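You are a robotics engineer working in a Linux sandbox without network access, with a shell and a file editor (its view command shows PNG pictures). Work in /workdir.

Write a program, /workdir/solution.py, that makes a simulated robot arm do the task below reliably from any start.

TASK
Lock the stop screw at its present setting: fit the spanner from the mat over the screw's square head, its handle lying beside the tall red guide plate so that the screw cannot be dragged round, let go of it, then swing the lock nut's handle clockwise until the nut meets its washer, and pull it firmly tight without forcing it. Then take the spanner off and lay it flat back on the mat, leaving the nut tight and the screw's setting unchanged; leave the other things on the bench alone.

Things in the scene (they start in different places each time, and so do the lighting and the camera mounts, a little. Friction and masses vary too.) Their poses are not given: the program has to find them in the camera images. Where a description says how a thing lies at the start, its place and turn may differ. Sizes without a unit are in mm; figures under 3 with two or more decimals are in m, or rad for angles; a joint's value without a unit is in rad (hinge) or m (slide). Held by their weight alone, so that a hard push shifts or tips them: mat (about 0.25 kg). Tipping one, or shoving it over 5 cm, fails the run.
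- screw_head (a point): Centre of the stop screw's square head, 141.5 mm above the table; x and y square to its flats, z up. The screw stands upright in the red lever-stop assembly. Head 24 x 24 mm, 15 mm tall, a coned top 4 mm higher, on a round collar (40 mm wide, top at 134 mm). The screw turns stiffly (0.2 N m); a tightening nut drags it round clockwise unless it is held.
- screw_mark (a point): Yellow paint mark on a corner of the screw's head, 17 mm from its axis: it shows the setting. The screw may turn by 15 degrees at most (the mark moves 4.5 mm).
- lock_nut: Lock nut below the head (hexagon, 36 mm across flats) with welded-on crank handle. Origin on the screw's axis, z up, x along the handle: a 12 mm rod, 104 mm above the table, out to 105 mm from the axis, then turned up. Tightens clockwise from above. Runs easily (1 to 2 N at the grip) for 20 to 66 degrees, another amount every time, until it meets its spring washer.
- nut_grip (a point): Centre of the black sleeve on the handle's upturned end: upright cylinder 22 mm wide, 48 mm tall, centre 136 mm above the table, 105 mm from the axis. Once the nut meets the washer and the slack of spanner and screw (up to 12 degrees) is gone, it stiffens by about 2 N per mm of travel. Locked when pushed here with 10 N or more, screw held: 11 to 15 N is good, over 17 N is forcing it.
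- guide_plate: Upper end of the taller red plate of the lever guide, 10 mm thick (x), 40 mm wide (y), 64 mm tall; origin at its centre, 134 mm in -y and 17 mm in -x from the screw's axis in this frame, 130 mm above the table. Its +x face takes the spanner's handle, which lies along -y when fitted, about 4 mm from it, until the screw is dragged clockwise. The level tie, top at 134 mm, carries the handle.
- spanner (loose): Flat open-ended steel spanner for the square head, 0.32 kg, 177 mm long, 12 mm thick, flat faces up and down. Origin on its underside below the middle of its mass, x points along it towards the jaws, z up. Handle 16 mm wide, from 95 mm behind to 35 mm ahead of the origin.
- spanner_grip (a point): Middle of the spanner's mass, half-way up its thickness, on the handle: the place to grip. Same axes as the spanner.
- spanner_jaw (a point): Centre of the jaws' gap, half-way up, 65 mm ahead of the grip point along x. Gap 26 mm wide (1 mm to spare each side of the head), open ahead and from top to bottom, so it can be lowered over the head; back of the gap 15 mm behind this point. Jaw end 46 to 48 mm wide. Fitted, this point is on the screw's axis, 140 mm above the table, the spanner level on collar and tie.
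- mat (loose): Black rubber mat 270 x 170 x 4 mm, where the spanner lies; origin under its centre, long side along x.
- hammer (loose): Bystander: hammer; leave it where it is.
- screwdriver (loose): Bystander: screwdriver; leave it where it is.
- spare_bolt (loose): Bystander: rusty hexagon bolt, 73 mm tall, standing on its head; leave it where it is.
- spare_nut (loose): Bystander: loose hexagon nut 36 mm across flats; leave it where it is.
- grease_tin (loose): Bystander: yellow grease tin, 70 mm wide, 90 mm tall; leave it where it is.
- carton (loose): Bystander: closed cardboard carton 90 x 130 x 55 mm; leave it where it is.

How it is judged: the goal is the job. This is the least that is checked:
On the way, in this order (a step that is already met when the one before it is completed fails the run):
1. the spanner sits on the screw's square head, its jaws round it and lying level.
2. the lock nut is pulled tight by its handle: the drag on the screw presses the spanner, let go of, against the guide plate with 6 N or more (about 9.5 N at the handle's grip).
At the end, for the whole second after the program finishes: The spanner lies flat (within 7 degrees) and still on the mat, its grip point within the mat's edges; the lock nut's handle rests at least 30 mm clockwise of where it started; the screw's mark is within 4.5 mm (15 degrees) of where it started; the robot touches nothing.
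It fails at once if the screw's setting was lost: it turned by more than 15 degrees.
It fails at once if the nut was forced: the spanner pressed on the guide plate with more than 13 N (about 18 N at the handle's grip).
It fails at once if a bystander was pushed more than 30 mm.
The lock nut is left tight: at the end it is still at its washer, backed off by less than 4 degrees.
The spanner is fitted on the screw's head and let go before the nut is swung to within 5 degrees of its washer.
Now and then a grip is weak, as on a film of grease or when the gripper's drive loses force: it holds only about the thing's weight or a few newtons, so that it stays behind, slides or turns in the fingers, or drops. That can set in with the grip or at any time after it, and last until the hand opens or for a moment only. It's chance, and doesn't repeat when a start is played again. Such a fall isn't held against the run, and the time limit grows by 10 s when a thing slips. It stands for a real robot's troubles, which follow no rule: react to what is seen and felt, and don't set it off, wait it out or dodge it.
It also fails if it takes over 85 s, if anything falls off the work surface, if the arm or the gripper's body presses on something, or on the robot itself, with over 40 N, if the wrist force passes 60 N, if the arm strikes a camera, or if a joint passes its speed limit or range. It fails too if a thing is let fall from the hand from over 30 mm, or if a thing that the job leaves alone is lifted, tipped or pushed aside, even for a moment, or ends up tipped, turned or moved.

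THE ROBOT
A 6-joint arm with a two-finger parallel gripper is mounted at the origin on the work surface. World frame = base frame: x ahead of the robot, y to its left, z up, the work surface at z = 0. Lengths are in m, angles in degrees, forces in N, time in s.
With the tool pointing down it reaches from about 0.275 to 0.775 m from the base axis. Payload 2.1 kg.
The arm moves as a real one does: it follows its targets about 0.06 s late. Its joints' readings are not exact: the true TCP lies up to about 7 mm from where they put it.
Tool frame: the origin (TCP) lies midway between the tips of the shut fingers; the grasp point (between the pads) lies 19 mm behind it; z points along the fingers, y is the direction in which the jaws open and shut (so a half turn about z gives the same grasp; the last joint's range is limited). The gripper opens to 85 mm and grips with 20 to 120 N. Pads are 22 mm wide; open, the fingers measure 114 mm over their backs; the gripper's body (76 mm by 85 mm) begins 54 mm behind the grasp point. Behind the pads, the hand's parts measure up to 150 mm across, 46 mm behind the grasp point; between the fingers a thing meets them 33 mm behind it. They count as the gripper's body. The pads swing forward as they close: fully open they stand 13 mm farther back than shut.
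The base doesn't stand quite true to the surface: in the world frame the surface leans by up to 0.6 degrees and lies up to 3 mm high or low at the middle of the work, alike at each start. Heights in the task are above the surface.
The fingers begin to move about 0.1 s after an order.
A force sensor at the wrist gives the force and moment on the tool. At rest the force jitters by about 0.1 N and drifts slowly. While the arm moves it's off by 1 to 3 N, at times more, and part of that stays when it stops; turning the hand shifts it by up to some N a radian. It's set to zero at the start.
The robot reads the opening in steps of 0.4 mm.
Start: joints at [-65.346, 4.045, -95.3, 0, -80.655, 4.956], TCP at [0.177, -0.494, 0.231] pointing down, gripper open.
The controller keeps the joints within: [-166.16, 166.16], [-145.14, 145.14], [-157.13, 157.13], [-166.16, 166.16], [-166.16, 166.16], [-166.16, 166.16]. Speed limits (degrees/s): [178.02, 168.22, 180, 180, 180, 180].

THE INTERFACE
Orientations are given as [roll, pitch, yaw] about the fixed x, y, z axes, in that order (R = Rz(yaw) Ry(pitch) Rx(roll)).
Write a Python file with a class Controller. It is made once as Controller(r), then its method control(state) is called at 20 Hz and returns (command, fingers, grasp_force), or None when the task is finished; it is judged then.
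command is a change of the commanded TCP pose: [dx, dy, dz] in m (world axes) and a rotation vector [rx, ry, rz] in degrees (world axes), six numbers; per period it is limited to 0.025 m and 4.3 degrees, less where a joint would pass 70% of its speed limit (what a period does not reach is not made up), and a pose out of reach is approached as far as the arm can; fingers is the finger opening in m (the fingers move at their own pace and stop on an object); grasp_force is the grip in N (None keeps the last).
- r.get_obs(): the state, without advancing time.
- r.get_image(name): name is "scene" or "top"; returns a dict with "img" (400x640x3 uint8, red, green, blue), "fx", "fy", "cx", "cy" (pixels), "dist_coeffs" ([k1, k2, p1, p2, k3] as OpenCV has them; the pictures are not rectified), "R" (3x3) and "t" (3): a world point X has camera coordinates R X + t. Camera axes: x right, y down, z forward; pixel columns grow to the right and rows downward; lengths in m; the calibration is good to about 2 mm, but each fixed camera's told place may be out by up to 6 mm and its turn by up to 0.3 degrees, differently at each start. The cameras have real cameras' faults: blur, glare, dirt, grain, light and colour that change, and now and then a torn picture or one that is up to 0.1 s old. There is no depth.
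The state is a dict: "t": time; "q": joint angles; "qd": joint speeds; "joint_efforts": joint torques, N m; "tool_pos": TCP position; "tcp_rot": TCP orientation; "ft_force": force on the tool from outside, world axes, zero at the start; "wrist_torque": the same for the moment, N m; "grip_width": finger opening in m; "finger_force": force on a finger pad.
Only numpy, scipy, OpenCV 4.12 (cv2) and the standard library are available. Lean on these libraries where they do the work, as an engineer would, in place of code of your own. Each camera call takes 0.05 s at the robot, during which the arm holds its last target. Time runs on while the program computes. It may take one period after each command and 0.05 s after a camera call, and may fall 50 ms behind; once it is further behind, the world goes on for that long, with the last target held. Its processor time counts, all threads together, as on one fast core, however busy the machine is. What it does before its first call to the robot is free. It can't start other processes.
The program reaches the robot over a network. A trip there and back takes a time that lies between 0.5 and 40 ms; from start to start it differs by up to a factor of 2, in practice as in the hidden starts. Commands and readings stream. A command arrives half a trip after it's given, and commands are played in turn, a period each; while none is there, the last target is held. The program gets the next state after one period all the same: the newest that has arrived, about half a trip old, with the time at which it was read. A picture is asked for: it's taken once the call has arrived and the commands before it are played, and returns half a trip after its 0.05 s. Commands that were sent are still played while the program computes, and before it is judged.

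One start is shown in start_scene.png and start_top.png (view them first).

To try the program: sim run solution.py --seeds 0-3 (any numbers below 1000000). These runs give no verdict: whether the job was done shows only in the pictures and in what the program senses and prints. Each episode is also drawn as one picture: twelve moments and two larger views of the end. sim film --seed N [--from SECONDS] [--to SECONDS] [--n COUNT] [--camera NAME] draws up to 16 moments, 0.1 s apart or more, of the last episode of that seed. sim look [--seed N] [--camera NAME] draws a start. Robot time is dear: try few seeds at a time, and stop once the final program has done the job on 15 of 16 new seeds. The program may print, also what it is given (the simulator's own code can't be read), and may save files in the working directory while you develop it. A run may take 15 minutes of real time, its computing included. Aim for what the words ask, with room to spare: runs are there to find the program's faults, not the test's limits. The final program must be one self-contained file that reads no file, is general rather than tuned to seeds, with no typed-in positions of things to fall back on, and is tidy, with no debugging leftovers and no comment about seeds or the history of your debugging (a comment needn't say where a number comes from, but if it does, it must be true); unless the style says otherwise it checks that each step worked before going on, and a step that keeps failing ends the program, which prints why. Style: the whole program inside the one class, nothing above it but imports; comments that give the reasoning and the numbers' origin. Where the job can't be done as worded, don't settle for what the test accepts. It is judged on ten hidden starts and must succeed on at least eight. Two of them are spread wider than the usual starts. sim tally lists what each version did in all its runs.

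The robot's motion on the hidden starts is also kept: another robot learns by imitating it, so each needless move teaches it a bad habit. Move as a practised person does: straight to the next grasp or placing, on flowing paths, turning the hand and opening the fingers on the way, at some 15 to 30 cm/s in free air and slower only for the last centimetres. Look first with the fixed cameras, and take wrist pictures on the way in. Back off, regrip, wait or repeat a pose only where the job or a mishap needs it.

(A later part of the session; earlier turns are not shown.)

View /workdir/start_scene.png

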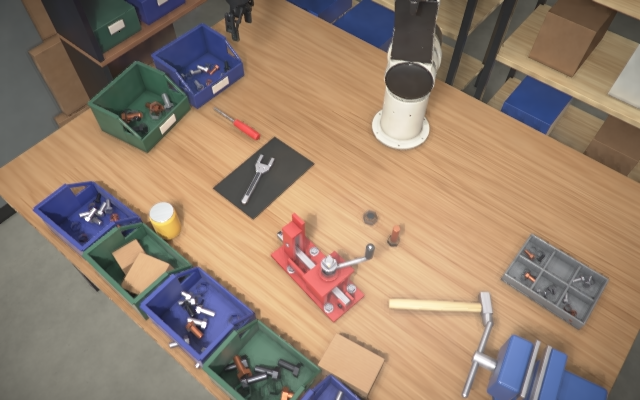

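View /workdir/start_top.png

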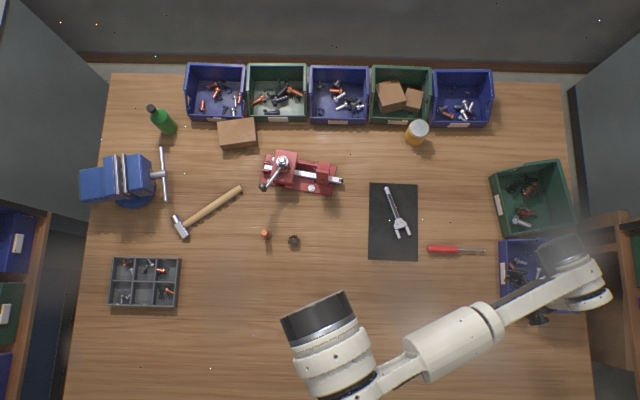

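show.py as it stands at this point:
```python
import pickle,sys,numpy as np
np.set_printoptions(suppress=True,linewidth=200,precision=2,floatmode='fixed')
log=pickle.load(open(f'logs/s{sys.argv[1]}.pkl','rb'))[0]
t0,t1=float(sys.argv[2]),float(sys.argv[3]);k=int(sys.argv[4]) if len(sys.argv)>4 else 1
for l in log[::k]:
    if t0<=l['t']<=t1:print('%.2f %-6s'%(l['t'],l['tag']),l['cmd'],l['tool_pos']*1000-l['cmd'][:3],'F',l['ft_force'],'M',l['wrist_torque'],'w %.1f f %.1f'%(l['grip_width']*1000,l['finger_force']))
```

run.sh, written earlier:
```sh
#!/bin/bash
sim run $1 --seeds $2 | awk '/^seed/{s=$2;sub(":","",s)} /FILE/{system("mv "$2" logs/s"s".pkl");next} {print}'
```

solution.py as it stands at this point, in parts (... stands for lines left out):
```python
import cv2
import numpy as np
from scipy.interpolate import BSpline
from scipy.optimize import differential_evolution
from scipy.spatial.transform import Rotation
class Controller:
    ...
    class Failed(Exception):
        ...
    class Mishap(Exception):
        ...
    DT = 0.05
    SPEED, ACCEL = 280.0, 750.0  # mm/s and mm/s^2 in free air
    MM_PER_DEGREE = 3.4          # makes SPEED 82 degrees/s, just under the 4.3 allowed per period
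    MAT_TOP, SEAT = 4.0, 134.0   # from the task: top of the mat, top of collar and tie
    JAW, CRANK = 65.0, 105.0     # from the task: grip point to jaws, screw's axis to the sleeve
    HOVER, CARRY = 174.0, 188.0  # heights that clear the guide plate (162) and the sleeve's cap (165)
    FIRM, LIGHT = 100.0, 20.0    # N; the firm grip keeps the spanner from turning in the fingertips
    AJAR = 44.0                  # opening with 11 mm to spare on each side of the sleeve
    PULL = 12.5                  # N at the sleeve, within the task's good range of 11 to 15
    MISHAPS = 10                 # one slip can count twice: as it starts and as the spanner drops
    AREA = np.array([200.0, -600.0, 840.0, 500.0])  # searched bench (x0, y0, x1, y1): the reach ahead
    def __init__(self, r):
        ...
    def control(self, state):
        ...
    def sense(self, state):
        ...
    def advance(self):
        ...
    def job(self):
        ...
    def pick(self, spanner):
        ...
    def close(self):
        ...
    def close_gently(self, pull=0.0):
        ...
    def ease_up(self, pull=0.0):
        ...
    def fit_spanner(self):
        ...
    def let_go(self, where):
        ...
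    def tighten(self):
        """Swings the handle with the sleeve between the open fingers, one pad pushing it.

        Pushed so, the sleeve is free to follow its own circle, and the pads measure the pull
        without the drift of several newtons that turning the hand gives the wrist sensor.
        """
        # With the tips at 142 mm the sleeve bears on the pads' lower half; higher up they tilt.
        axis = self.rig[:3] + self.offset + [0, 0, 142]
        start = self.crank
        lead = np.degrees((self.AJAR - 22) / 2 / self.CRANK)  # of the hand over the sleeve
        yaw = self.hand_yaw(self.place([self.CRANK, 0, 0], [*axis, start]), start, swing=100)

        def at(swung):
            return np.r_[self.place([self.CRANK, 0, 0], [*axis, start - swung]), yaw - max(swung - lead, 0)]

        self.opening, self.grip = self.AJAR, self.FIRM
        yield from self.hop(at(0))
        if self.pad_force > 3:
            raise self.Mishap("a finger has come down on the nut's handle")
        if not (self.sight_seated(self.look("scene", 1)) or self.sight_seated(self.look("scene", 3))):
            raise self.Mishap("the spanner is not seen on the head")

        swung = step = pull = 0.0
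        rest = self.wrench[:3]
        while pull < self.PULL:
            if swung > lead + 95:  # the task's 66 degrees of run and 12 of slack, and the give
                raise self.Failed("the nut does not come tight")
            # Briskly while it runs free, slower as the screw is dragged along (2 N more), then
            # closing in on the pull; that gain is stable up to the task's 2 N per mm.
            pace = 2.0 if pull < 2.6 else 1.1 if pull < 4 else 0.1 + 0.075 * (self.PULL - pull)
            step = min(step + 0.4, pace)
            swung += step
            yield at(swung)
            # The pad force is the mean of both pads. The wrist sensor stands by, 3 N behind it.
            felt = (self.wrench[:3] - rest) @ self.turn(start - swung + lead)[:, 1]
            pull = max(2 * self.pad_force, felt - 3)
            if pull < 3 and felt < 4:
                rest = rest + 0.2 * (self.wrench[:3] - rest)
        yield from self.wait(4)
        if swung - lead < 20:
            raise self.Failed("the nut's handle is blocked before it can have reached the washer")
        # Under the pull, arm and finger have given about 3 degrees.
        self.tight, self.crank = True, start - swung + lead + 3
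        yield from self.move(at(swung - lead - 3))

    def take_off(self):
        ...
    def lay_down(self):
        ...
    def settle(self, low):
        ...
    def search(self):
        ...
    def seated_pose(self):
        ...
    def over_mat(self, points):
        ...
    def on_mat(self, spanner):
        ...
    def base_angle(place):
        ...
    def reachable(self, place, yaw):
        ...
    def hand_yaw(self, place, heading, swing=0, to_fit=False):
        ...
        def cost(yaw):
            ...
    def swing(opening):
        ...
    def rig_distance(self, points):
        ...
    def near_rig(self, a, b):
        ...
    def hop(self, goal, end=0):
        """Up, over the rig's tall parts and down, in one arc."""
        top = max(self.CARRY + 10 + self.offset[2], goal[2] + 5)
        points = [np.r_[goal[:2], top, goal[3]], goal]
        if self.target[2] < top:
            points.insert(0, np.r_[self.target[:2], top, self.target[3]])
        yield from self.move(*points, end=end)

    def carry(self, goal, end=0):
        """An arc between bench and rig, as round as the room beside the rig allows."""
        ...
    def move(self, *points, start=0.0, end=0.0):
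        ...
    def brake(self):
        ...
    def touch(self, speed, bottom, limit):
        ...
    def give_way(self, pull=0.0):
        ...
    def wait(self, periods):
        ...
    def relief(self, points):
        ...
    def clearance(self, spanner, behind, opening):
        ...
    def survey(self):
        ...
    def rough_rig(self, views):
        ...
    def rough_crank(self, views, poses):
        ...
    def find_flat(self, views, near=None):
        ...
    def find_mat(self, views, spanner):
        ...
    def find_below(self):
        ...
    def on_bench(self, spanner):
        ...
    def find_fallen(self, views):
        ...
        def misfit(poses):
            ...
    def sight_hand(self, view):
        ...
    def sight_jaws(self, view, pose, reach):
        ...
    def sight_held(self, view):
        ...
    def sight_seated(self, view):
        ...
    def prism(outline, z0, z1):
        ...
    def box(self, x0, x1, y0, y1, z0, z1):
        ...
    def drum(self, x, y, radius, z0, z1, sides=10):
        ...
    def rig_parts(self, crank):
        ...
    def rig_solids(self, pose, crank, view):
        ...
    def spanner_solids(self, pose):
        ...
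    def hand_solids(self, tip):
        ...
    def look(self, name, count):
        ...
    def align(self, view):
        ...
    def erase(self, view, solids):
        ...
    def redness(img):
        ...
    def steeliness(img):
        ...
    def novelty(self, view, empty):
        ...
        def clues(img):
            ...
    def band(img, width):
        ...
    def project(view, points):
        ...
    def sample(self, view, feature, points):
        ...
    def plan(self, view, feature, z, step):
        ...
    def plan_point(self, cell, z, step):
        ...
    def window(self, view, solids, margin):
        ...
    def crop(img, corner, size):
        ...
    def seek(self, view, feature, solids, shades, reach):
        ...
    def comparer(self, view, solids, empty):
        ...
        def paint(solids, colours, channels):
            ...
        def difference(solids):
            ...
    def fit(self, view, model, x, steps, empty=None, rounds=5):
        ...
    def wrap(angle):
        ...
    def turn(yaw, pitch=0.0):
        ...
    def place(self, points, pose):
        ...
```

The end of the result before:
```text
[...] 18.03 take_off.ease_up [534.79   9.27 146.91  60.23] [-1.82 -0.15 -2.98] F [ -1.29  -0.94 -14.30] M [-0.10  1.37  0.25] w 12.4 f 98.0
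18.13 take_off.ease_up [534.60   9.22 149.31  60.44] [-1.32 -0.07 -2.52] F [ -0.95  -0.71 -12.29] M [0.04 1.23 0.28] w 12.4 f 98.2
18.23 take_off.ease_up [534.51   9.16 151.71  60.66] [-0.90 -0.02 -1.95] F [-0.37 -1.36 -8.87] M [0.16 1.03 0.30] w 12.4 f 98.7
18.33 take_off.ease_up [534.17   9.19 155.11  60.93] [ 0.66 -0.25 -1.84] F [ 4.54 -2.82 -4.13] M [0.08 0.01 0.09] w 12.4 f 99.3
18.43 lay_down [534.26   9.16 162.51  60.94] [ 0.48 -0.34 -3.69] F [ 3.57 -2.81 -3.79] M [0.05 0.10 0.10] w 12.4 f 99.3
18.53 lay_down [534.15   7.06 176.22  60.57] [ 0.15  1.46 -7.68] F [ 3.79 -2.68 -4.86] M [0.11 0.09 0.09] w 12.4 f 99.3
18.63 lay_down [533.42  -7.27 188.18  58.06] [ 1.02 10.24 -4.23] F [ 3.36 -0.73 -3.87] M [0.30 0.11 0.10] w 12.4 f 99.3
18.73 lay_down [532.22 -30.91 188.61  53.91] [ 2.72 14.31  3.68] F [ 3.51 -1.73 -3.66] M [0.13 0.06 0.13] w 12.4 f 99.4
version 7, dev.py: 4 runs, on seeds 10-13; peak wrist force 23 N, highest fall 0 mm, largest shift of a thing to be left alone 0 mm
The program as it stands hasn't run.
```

```bash
cd /workdir && python3 - <<'E'
import pickle,numpy as np
for s in (0,2,3,5,6,7,8,9,10,11,12,13):
    try:log=pickle.load(open(f'logs/s{s}.pkl','rb'))[0]
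    except Exception as e:print(s,e);continue
    T=[l for l in log if l['tag'].startswith('tighten') and 'hop' not in l['tag']]
    if not T:continue
    y=np.array([l['cmd'][3] for l in T]);q=np.array([l['q'] for l in T])
    p=np.array([l['cmd'][:2] for l in T]);b=np.degrees(np.arctan2(p[:,1],p[:,0]))+5
    print(s,'yaw0 %.1f swing %.1f'%(y[0],y[0]-y.min()),'q6',q[0,5].round(1),q[:,5].max().round(1),'q1-b',(q[:,0]-b)[[0,-1]].round(1),'db',(b[y.argmin()]-b[0]).round(1))
E
```

```text
0 yaw0 123.8 swing 37.6 q6 -90.5 -55.3 q1-b [-0.8 -1.2] db -1.9
2 yaw0 120.7 swing 49.8 q6 -106.9 -58.9 q1-b [ 0.2 -0.6] db -1.0
3 yaw0 -43.0 swing 40.1 q6 64.5 104.9 q1-b [-0.3 -0.9] db 0.9
5 yaw0 113.6 swing 35.3 q6 -73.5 -42.7 q1-b [-0.  -0.6] db -3.9
6 yaw0 126.2 swing 36.5 q6 -101.0 -65.6 q1-b [-0.9 -1.3] db -0.7
7 yaw0 167.9 swing 66.9 q6 -142.4 -72.3 q1-b [ 0.  -0.8] db 4.0
8 yaw0 -28.0 swing 53.4 q6 59.6 113.1 q1-b [-0.3 -1. ] db 0.9
9 yaw0 145.8 swing 45.4 q6 -116.9 -71.4 q1-b [-0.7 -1.2] db 0.7
10 yaw0 104.6 swing 45.7 q6 -82.8 -41.5 q1-b [-0.4 -1. ] db -3.9
11 yaw0 151.9 swing 42.5 q6 -133.8 -88.8 q1-b [-0.4 -0.9] db 3.2
12 yaw0 -27.1 swing 37.9 q6 51.2 91.6 q1-b [0.7 0.1] db 3.3
13 yaw0 136.3 swing 66.5 q6 -98.9 -37.4 q1-b [-0.3 -1.1] db -4.1
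```

```bash
cd /workdir && cp solution.py v3_solution.py && python3 - <<'E'
s=open('solution.py').read()
old='''        yaw = self.hand_yaw(self.place([self.CRANK, 0, 0], [*axis, start]), start, swing=100)

        def at(swung):
            return np.r_[self.place([self.CRANK, 0, 0], [*axis, start - swung]), yaw - max(swung - lead, 0)]
'''
new='''        # Joint 6 needs room for 60 degrees of the swing; for the rest of a long one the hand may
        # stop turning, as the sleeve is round. That mostly spares half a turn on the way here.
        yaw = self.hand_yaw(self.place([self.CRANK, 0, 0], [*axis, start]), start, swing=60)

        def at(swung):
            place = self.place([self.CRANK, 0, 0], [*axis, start - swung])
            return np.r_[place, max(yaw - max(swung - lead, 0), self.base_angle(place) - 163)]
'''
assert old in s
open('solution.py','w').write(s.replace(old,new))
E
python3 show.py 11 15.2 19.6 1
```

```text
15.21 take_off.close_ge [641.55  16.40 135.97  92.25] [-0.36  0.13  0.83] F [ 1.19  4.84 -0.65] M [-0.01 -0.01 -0.04] w 43.8 f 0.0
15.26 take_off.close_ge [641.55  16.40 135.97  92.25] [-0.20  0.23  0.07] F [ 1.34  4.78 -0.14] M [-0.03  0.00 -0.03] w 43.8 f 0.0
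15.31 take_off.close_ge [641.56  16.40 135.97  92.26] [-0.11  0.28  0.06] F [1.55 4.86 0.15] M [-0.02 -0.00 -0.04] w 43.8 f 0.0
15.36 take_off.close_ge [641.59  16.40 135.97  92.26] [-0.13  0.28  0.07] F [1.41 4.73 0.09] M [-0.01  0.02 -0.03] w 38.8 f 0.0
15.41 take_off.close_ge [641.61  16.39 135.97  92.27] [-0.13  0.29  0.06] F [1.51 4.75 0.16] M [-0.04 -0.01 -0.05] w 33.0 f 0.0
15.46 take_off.close_ge [641.63  16.38 135.97  92.26] [-0.16  0.29  0.06] F [1.38 4.72 0.14] M [-0.03 -0.01 -0.02] w 26.8 f 0.0
15.51 take_off.close_ge [641.65  16.37 135.97  92.28] [-0.17  0.30  0.06] F [1.44 4.63 0.21] M [-0.05  0.03 -0.03] w 24.4 f 0.0
15.56 take_off.close_ge [641.67  16.35 135.97  92.29] [-0.17  0.32  0.10] F [1.50 4.64 0.29] M [-0.02 -0.01 -0.02] w 22.9 f 0.0
15.61 take_off.close_ge [641.69  16.34 135.97  92.30] [-0.21  0.33  0.07] F [1.53 4.76 0.39] M [-0.04 -0.00 -0.02] w 21.7 f 0.0
15.66 take_off.close_ge [641.72  16.33 135.97  92.31] [-0.23  0.34  0.09] F [1.55 4.75 0.31] M [-0.00 -0.01 -0.03] w 20.2 f 0.0
15.71 take_off.close_ge [641.75  16.33 135.97  92.32] [-0.18  0.33  0.16] F [1.46 4.75 0.30] M [-0.02  0.02 -0.05] w 18.6 f 0.0
15.76 take_off.close_ge [641.77  16.32 135.97  92.32] [-0.41  0.29  0.21] F [-2.86  5.67  2.10] M [ 0.18  0.85 -0.07] w 17.1 f 2.2
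15.81 take_off.close_ge [641.81  16.41 135.97  92.30] [-0.63  0.16  0.26] F [-3.00  5.53  2.24] M [ 0.17  0.90 -0.01] w 15.9 f 9.2
15.86 take_off.close_ge [641.83  16.49 135.97  92.32] [-0.61  0.06  0.31] F [-3.37  5.06  1.31] M [ 0.07  0.95 -0.01] w 15.5 f 20.5
15.91 take_off.close_ge.close.close [641.82  16.53 135.97  92.34] [-0.60  0.02  0.31] F [-3.40  5.14  1.03] M [ 0.07  0.95 -0.01] w 15.5 f 20.5
15.96 take_off.ease_up [641.82  16.53 135.97  92.34] [-0.54  0.02  0.61] F [-5.24  4.88  3.55] M [0.05 1.37 0.05] w 13.2 f 93.1
16.01 take_off.ease_up [641.67  16.56 137.17  92.39] [-0.36  0.01 -0.56] F [-4.33  4.95  3.89] M [ 0.00  1.14 -0.03] w 12.8 f 98.1
16.06 take_off.ease_up [641.59  16.59 138.37  92.40] [-0.29 -0.03 -1.65] F [-1.23  4.69 -3.71] M [-0.03  0.55 -0.07] w 12.8 f 97.2
16.11 take_off.ease_up [641.75  16.60 139.57  92.39] [-0.58 -0.06 -2.24] F [-0.70  4.57 -2.26] M [-0.06  0.44 -0.05] w 15.1 f 23.2
16.16 take_off.ease_up [641.96  16.60 140.77  92.38] [-0.76 -0.06 -2.06] F [-2.45  4.55 -0.92] M [-0.06  0.78 -0.01] w 15.5 f 10.7
16.21 take_off.ease_up [642.03  16.60 141.97  92.40] [-0.62 -0.09 -1.67] F [-3.17  4.40 -0.54] M [-0.08  0.91  0.00] w 15.5 f 9.8
16.26 take_off.ease_up [642.04  16.59 143.17  92.43] [-0.34 -0.08 -1.38] F [-3.21  4.12 -0.90] M [-0.06  0.95  0.03] w 15.5 f 8.9
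16.31 take_off.ease_up [641.69  16.53 145.37  92.47] [ 0.08 -0.06 -2.22] F [-2.62  4.41 -0.64] M [-0.08  0.82  0.00] w 15.5 f 7.8
16.36 take_off.ease_up [641.38  16.50 148.57  92.50] [ 0.34 -0.08 -3.53] F [-0.09  4.77 -0.79] M [-0.04  0.37  0.00] w 15.5 f 5.6
16.41 take_off.ease_up [641.28  16.49 152.77  92.52] [ 0.41 -0.12 -4.61] F [ 1.37  5.18 -0.54] M [-0.01  0.01 -0.02] w 12.0 f 0.0
16.46 brake  [641.30  16.52 157.27  92.54] [ 0.37 -0.16 -4.68] F [ 0.74  5.10 -0.18] M [-0.01  0.01 -0.02] w 4.3 f 0.0
16.51 brake  [641.31  16.54 159.97  92.55] [ 0.60 -0.14 -2.43] F [1.15 4.45 0.68] M [-0.04  0.01 -0.02] w 0.0 f 0.0
16.56 brake  [641.31  16.55 161.59  92.55] [ 1.09 -0.11 -0.12] F [1.66 4.49 0.72] M [-0.01  0.00 -0.03] w 0.0 f 0.0
16.61 search.move [641.31  16.55 162.56  92.56] [ 1.19 -0.11  1.00] F [1.48 4.74 0.69] M [-0.03  0.01 -0.03] w 0.0 f 0.0
16.66 search.move [641.31  16.55 164.43  92.56] [ 0.84 -0.15 -0.15] F [1.27 4.81 0.04] M [-0.02  0.01 -0.04] w 0.0 f 0.0
16.71 search.move [641.31  16.55 168.18  92.56] [ 0.17 -0.21 -3.11] F [ 1.16  4.84 -0.41] M [-0.00  0.00 -0.04] w 0.0 f 0.0
16.76 search.move [641.31  16.55 173.81  92.56] [-0.45 -0.27 -6.31] F [ 1.09  4.95 -0.96] M [-0.02  0.01 -0.02] w 5.8 f 0.0
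16.81 search.move [641.31  16.55 179.46  92.56] [-0.58 -0.28 -7.10] F [ 0.84  4.58 -0.87] M [-0.03  0.01 -0.04] w 13.2 f 0.0
16.86 search.move [641.31  16.55 183.67  92.56] [-0.11 -0.24 -5.08] F [1.71 4.88 1.05] M [-0.02 -0.00 -0.04] w 21.0 f 0.0
16.91 search.move [641.31  16.55 186.46  92.56] [ 0.56 -0.16 -2.22] F [1.77 5.16 1.07] M [ 0.01 -0.01 -0.04] w 28.3 f 0.0
16.96 search.move [641.31  16.55 187.87  92.56] [ 0.91 -0.13  0.15] F [1.55 4.74 0.88] M [-0.00  0.01 -0.01] w 35.7 f 0.0
17.01 take_off.hop.move [641.31  16.55 188.00  92.56] [ 0.87 -0.14  1.66] F [1.61 4.65 0.73] M [-0.02  0.02 -0.02] w 43.1 f 0.0
17.22 take_off.hop.move [641.32  16.55 189.87  92.56] [ 0.40 -0.19 -0.50] F [1.66 4.52 0.02] M [-0.01 -0.01 -0.02] w 43.8 f 0.0
17.27 take_off.hop.move [641.33  16.54 193.62  92.54] [-0.45 -0.26 -3.91] F [ 1.27  4.52 -0.86] M [-0.04  0.01 -0.02] w 43.8 f 0.0
17.32 take_off.hop.move [641.45  16.46 197.78  92.37] [-1.11 -0.22 -5.91] F [ 1.15  4.84 -0.70] M [-0.03  0.02 -0.02] w 43.8 f 0.0
17.37 take_off.hop.move [641.50  16.43 190.28  92.31] [-0.33 -0.13  4.96] F [1.32 4.95 2.62] M [-0.03 -0.01 -0.03] w 43.8 f 0.0
17.42 take_off.hop.move [641.52  16.42 180.91  92.28] [ 1.66  0.06 12.73] F [2.19 4.67 3.36] M [-0.00 -0.06 -0.03] w 43.8 f 0.0
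17.47 take_off.hop.move [641.53  16.41 170.20  92.27] [ 2.19  0.12 15.62] F [1.35 4.10 1.75] M [-0.03 -0.02 -0.04] w 43.8 f 0.0
17.52 take_off.hop.move [641.54  16.40 160.96  92.26] [ 1.28  0.03 13.56] F [2.08 4.93 0.01] M [-0.02  0.01 -0.03] w 43.8 f 0.0
17.57 take_off.hop.move [641.54  16.40 153.19  92.25] [ 0.20 -0.05 10.16] F [ 1.56  4.56 -0.31] M [-0.02  0.03 -0.03] w 43.8 f 0.0
17.62 take_off.hop.move [641.55  16.40 146.88  92.25] [-0.37 -0.12  7.25] F [ 1.90  4.71 -0.35] M [-0.03  0.00 -0.03] w 43.8 f 0.0
17.67 take_off.hop.move [641.55  16.40 142.02  92.25] [-0.45 -0.13  5.09] F [ 1.43  4.08 -0.89] M [-0.01 -0.01 -0.03] w 43.8 f 0.0
17.72 take_off.hop.move [641.55  16.40 138.59  92.25] [-0.34 -0.15  3.46] F [ 1.59  4.40 -0.37] M [-0.00 -0.01 -0.03] w 43.8 f 0.0
17.77 take_off.hop.move [641.55  16.40 136.57  92.25] [-0.22 -0.17  2.08] F [1.76 4.48 0.09] M [-0.03  0.01 -0.03] w 43.8 f 0.0
17.82 take_off.close_ge [641.55  16.40 135.97  92.25] [-0.12 -0.18  0.76] F [1.80 4.69 0.05] M [-0.02  0.03 -0.03] w 43.8 f 0.0
17.87 take_off.close_ge [641.55  16.40 135.97  92.25] [-0.02 -0.18  0.19] F [1.42 4.52 0.07] M [-0.02  0.01 -0.01] w 43.8 f 0.0
17.92 take_off.close_ge [641.52  16.39 135.97  92.26] [ 0.10 -0.19  0.19] F [1.39 4.69 0.23] M [-0.02  0.01 -0.03] w 43.8 f 0.0
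17.97 take_off.close_ge [641.48  16.39 135.97  92.26] [ 0.17 -0.19  0.19] F [1.41 4.65 0.12] M [-0.02 -0.00 -0.05] w 38.8 f 0.0
18.02 take_off.close_ge [641.45  16.38 135.97  92.24] [ 0.24 -0.17  0.24] F [1.50 4.64 0.15] M [-0.03  0.01 -0.04] w 33.0 f 0.0
18.07 take_off.close_ge [641.43  16.38 135.97  92.24] [ 0.29 -0.17  0.31] F [1.54 4.59 0.19] M [-0.01 -0.01 -0.01] w 26.8 f 0.0
18.12 take_off.close_ge [641.41  16.37 135.97  92.25] [ 0.29 -0.18  0.37] F [1.42 4.63 0.35] M [-0.01 -0.00 -0.04] w 24.4 f 0.0
18.17 take_off.close_ge [641.38  16.37 135.97  92.24] [ 0.27 -0.19  0.38] F [1.44 4.62 0.33] M [-0.02 -0.01 -0.04] w 22.9 f 0.0
18.22 take_off.close_ge [641.35  16.36 135.97  92.23] [ 0.21 -0.18  0.33] F [1.36 4.78 0.20] M [-0.03 -0.00 -0.03] w 21.7 f 0.0
18.27 take_off.close_ge [641.31  16.37 135.97  92.23] [ 0.19 -0.19  0.32] F [1.60 4.62 0.20] M [-0.01 -0.01 -0.05] w 20.2 f 0.0
18.32 take_off.close_ge [641.30  16.36 135.97  92.22] [ 0.15 -0.21  0.30] F [1.48 4.64 0.21] M [-0.03  0.01 -0.04] w 18.6 f 0.0
18.37 take_off.close_ge [641.27  16.36 135.97  92.21] [ 0.14 -0.20  0.30] F [1.47 4.69 0.19] M [-0.02  0.01 -0.03] w 17.1 f 0.0
18.42 take_off.close_ge [641.24  16.36 135.97  92.21] [ 0.16 -0.20  0.33] F [-0.45  4.61  2.05] M [-0.02  0.40  0.04] w 15.9 f 9.4
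18.47 take_off.close_ge [641.42  16.38 135.97  92.25] [-0.04 -0.23  0.38] F [-1.23  4.58  1.36] M [-0.03  0.52  0.03] w 15.5 f 20.6
18.52 take_off.close_ge [641.54  16.39 135.97  92.28] [-0.14 -0.24  0.40] F [-0.85  4.57  1.20] M [-0.03  0.45  0.03] w 15.5 f 20.6
18.57 take_off.close_ge [641.69  16.41 135.97  92.32] [-0.30 -0.25  0.38] F [-0.75  4.70  1.20] M [-0.03  0.42  0.01] w 15.5 f 20.6
18.62 take_off.close_ge [641.84  16.43 135.97  92.34] [-0.46 -0.29  0.39] F [-0.79  4.66  0.43] M [-0.04  0.41 -0.01] w 15.5 f 20.5
18.67 take_off.close_ge.close.close [641.99  16.45 135.97  92.35] [-0.60 -0.31  0.39] F [-1.71  4.57  0.76] M [-0.03  0.60 -0.01] w 15.5 f 20.5
18.72 take_off.ease_up [641.99  16.45 135.97  92.35] [-0.51 -0.30  0.76] F [-3.22  4.20 -2.18] M [-0.13  0.92  0.04] w 12.8 f 97.9
18.77 take_off.ease_up [641.95  16.44 137.17  92.39] [-0.45 -0.27 -0.48] F [-3.13  4.42  2.55] M [-0.05  0.86  0.00] w 12.8 f 98.5
18.82 take_off.ease_up [641.92  16.44 138.37  92.41] [-0.45 -0.26 -1.52] F [-1.16  4.47 -3.67] M [-0.11  0.47 -0.04] w 12.8 f 97.9
18.87 take_off.ease_up [642.04  16.45 139.57  92.40] [-0.68 -0.28 -2.34] F [-0.08  5.07 -6.54] M [-0.07  0.26 -0.07] w 12.8 f 97.9
18.92 take_off.ease_up [642.25  16.50 140.77  92.38] [-0.94 -0.30 -2.82] F [-0.47  6.23 -9.00] M [-0.04  0.30 -0.10] w 12.8 f 97.9
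18.97 take_off.ease_up [642.42  16.65 141.97  92.34] [-1.12 -0.40 -3.14] F [ -1.20   6.67 -11.78] M [-0.14  0.39 -0.08] w 12.8 f 97.9
19.02 take_off.ease_up [642.54  16.83 143.17  92.30] [-1.23 -0.57 -3.34] F [ -1.60   6.84 -14.37] M [-0.28  0.50 -0.07] w 12.8 f 97.8
19.07 take_off.ease_up [642.63  17.03 144.37  92.28] [-1.25 -0.79 -3.37] F [ -1.97   5.04 -14.58] M [-0.67  0.62 -0.04] w 12.8 f 97.9
19.12 take_off.ease_up [642.69  17.08 145.57  92.27] [-1.27 -0.86 -3.19] F [ -3.45   4.84 -14.36] M [-0.75  0.81  0.05] w 12.8 f 98.0
19.17 take_off.ease_up [642.63  17.11 146.77  92.32] [-1.09 -0.83 -2.81] F [ -4.05   4.49 -13.68] M [-0.80  0.97  0.12] w 12.8 f 98.0
19.22 take_off.ease_up [642.52  17.12 147.97  92.41] [-0.86 -0.78 -2.39] F [ -4.10   4.27 -12.60] M [-0.72  1.01  0.18] w 12.8 f 98.2
19.27 take_off.ease_up [642.40  17.11 149.17  92.53] [-0.62 -0.69 -1.99] F [ -3.80   4.22 -10.91] M [-0.59  0.95  0.15] w 12.8 f 98.4
19.32 take_off.ease_up [642.31  17.10 150.37  92.64] [-0.40 -0.65 -1.63] F [-2.98  4.49 -8.92] M [-0.47  0.87  0.14] w 12.8 f 98.7
19.37 take_off.ease_up [642.29  17.11 151.57  92.74] [-0.19 -0.63 -1.23] F [-3.13  4.17 -6.73] M [-0.32  0.85  0.19] w 12.8 f 99.0
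19.42 take_off.ease_up [642.26  17.09 152.77  92.87] [ 0.29 -0.50 -0.69] F [ 1.45  5.24 -2.90] M [-0.02 -0.01 -0.09] w 12.8 f 99.3
19.47 take_off.ease_up [642.23  17.13 154.97  92.83] [ 1.21 -0.43 -0.93] F [ 1.76  4.89 -3.03] M [-0.05 -0.06 -0.02] w 12.8 f 99.5
19.52 take_off.ease_up [642.22  17.15 158.17  92.83] [ 1.07 -0.36 -1.96] F [ 1.32  4.78 -3.16] M [-0.03  0.01 -0.04] w 12.8 f 99.5
19.57 lay_down [642.19  17.16 162.37  92.83] [ 0.70 -0.31 -3.39] F [ 1.29  4.75 -3.65] M [-0.04 -0.00 -0.04] w 12.8 f 99.4
```

```bash
cd /workdir && python3 - <<'E'
s=open('solution.py').read()
old='''        points = [np.r_[goal[:2], top, goal[3]], goal]
        if self.target[2] < top:
            points.insert(0, np.r_[self.target[:2], top, self.target[3]])
        yield from self.move(*points, end=end)
'''
new='''        points = [np.r_[goal[:2], top, goal[3]], goal]
        if np.linalg.norm((goal - self.target) * [1, 1, 0, self.MM_PER_DEGREE]) < 12:
            points = [goal]  # already over it
        elif self.target[2] < top:
            points.insert(0, np.r_[self.target[:2], top, self.target[3]])
        yield from self.move(*points, end=end)
'''
assert old in s
open('solution.py','w').write(s.replace(old,new))
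E
echo "{(539,57):[('in',100,4)],(540,223):[('in',170,2),('up',152,5)],(471,143):[('down',162,4)],(496,192):[('out',50,4)]}" > FAULT; ./run.sh dev.py 14-15
```

```text
seed 14: ran (50.73 s, 1.72 s of it while the program computed)
  peaks (forces smoothed over 0.04 s; joint_speed as a share of its limit): {'wrist_N': 21.17, 'joint_speed': 0.39}
  printed:
    0.00 rig [538.71  56.65   0.    17.57] 149.78 shift [-6.77 -2.86] spanner [ 508.08 -404.      4.    168.44] mat [ 478.08 -374.      4.      3.  ]
    FAULT [('in', 100, 4)]
    3.39 hand [-6.27 -9.95  0.  ]
    4.39 touch True 0.54
    4.79 grip 12.8 behind 0
    At 5.1 s: the spanner has shifted in the fingers.
    At 5.3 s: the spanner has left the fingers.
    6.19 flat 0.77 [ 518.48 -395.4     4.    167.33]
    7.47 hand [-7.34 -9.79  1.17]
    8.57 touch True -0.75
    8.97 grip 12.8 behind 0
    At 9.3 s: the spanner has shifted in the fingers.
    At 9.9 s: the spanner has left the fingers.
    10.87 flat 0.84 [ 511.36 -374.22    4.    175.48]
    12.14 hand [ -9.79 -12.5    1.04]
    13.24 touch True -0.75
    13.64 grip 12.8 behind 0
    15.44 INJECT in 100 4
    At 15.6 s: the spanner has shifted in the fingers.
    At 15.8 s: the spanner has left the fingers.
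    17.79 fallen [648.04  -0.41  11.79 197.2   -4.18]
    22.62 touch False 57.38
    22.82 hand [-4.15 -8.79  0.92]
    24.23 touch False 7.15
    24.98 grip 12.8 behind 0
    30.82 flat 0.84 [ 475.58 -368.47    4.   -176.64]
    31.90 hand [-11.57 -11.78   0.92]
    33.00 touch True -0.9
    33.40 grip 12.8 behind 0
    36.15 hand [-4.36 -9.03  0.65]
    36.15 jaws 0.83 [ 2.95 -2.29]
    37.90 touch True 135.67
    39.45 jaws 0.75 [-2.68  0.77]
    44.36 grip 12.8 behind 0
    48.06 touch True 6.6
    49.06 flat 0.83 [ 486.45 -369.51    4.   -176.97]
    Done: the nut is tight and the spanner is back on the mat.
    49.06 peak pull 12.78
seed 15: ran (46.1 s, 1.69 s of it while the program computed)
  peaks (forces smoothed over 0.04 s; joint_speed as a share of its limit): {'wrist_N': 21.31, 'joint_speed': 0.36}
  printed:
    0.00 rig [540.07 223.2    0.     6.14] 132.49 shift [-4.89 -2.51] spanner [ 493.56 -412.25    4.   -172.55] mat [ 499.56 -406.25    4.     -3.  ]
    FAULT [('in', 170, 2), ('up', 152, 5)]
    3.48 hand [ -3.84 -14.82   0.  ]
    4.58 touch True 0.34
    4.98 grip 12.8 behind 0
    7.18 INJECT in 170 2
    At 7.3 s: the spanner has shifted in the fingers.
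    At 7.5 s: the spanner has left the fingers.
    7.58 flat 0.56 [505.28  50.28   4.   118.16]
    9.93 fallen [508.33  53.66  12.99 115.69   0.62]
    14.18 touch False 61.3
    14.39 hand [-1.93 -5.53  0.97]
    15.79 touch False 8.93
    16.54 grip 12.8 behind 54
    22.54 flat 0.79 [ 508.49 -399.12    4.    177.83]
    23.68 hand [ -6.39 -13.     0.97]
    24.77 touch True -0.59
    25.18 grip 12.8 behind 0
    28.48 hand [-1.49 -5.08  1.01]
    28.48 jaws 0.8 [ 4.55 -1.19]
    30.23 touch True 134.91
    31.77 jaws 0.73 [-2.19  0.15]
    36.38 grip 12.8 behind 0
    37.08 INJECT up 152 5
    At 37.5 s: the spanner has left the fingers.
    37.77 jaws 0.74 [-3.49 -0.52]
    39.48 grip 14.36 behind 0
    43.43 touch True 7.42
    44.43 flat 0.87 [ 507.42 -402.12    4.    176.65]
    Done: the nut is tight and the spanner is back on the mat.
    44.43 peak pull 12.61
seed 14 drawn, picture: /workdir/pics/film_39_14.png
seed 15 drawn, picture: /workdir/pics/film_39_15.png
2 run
```

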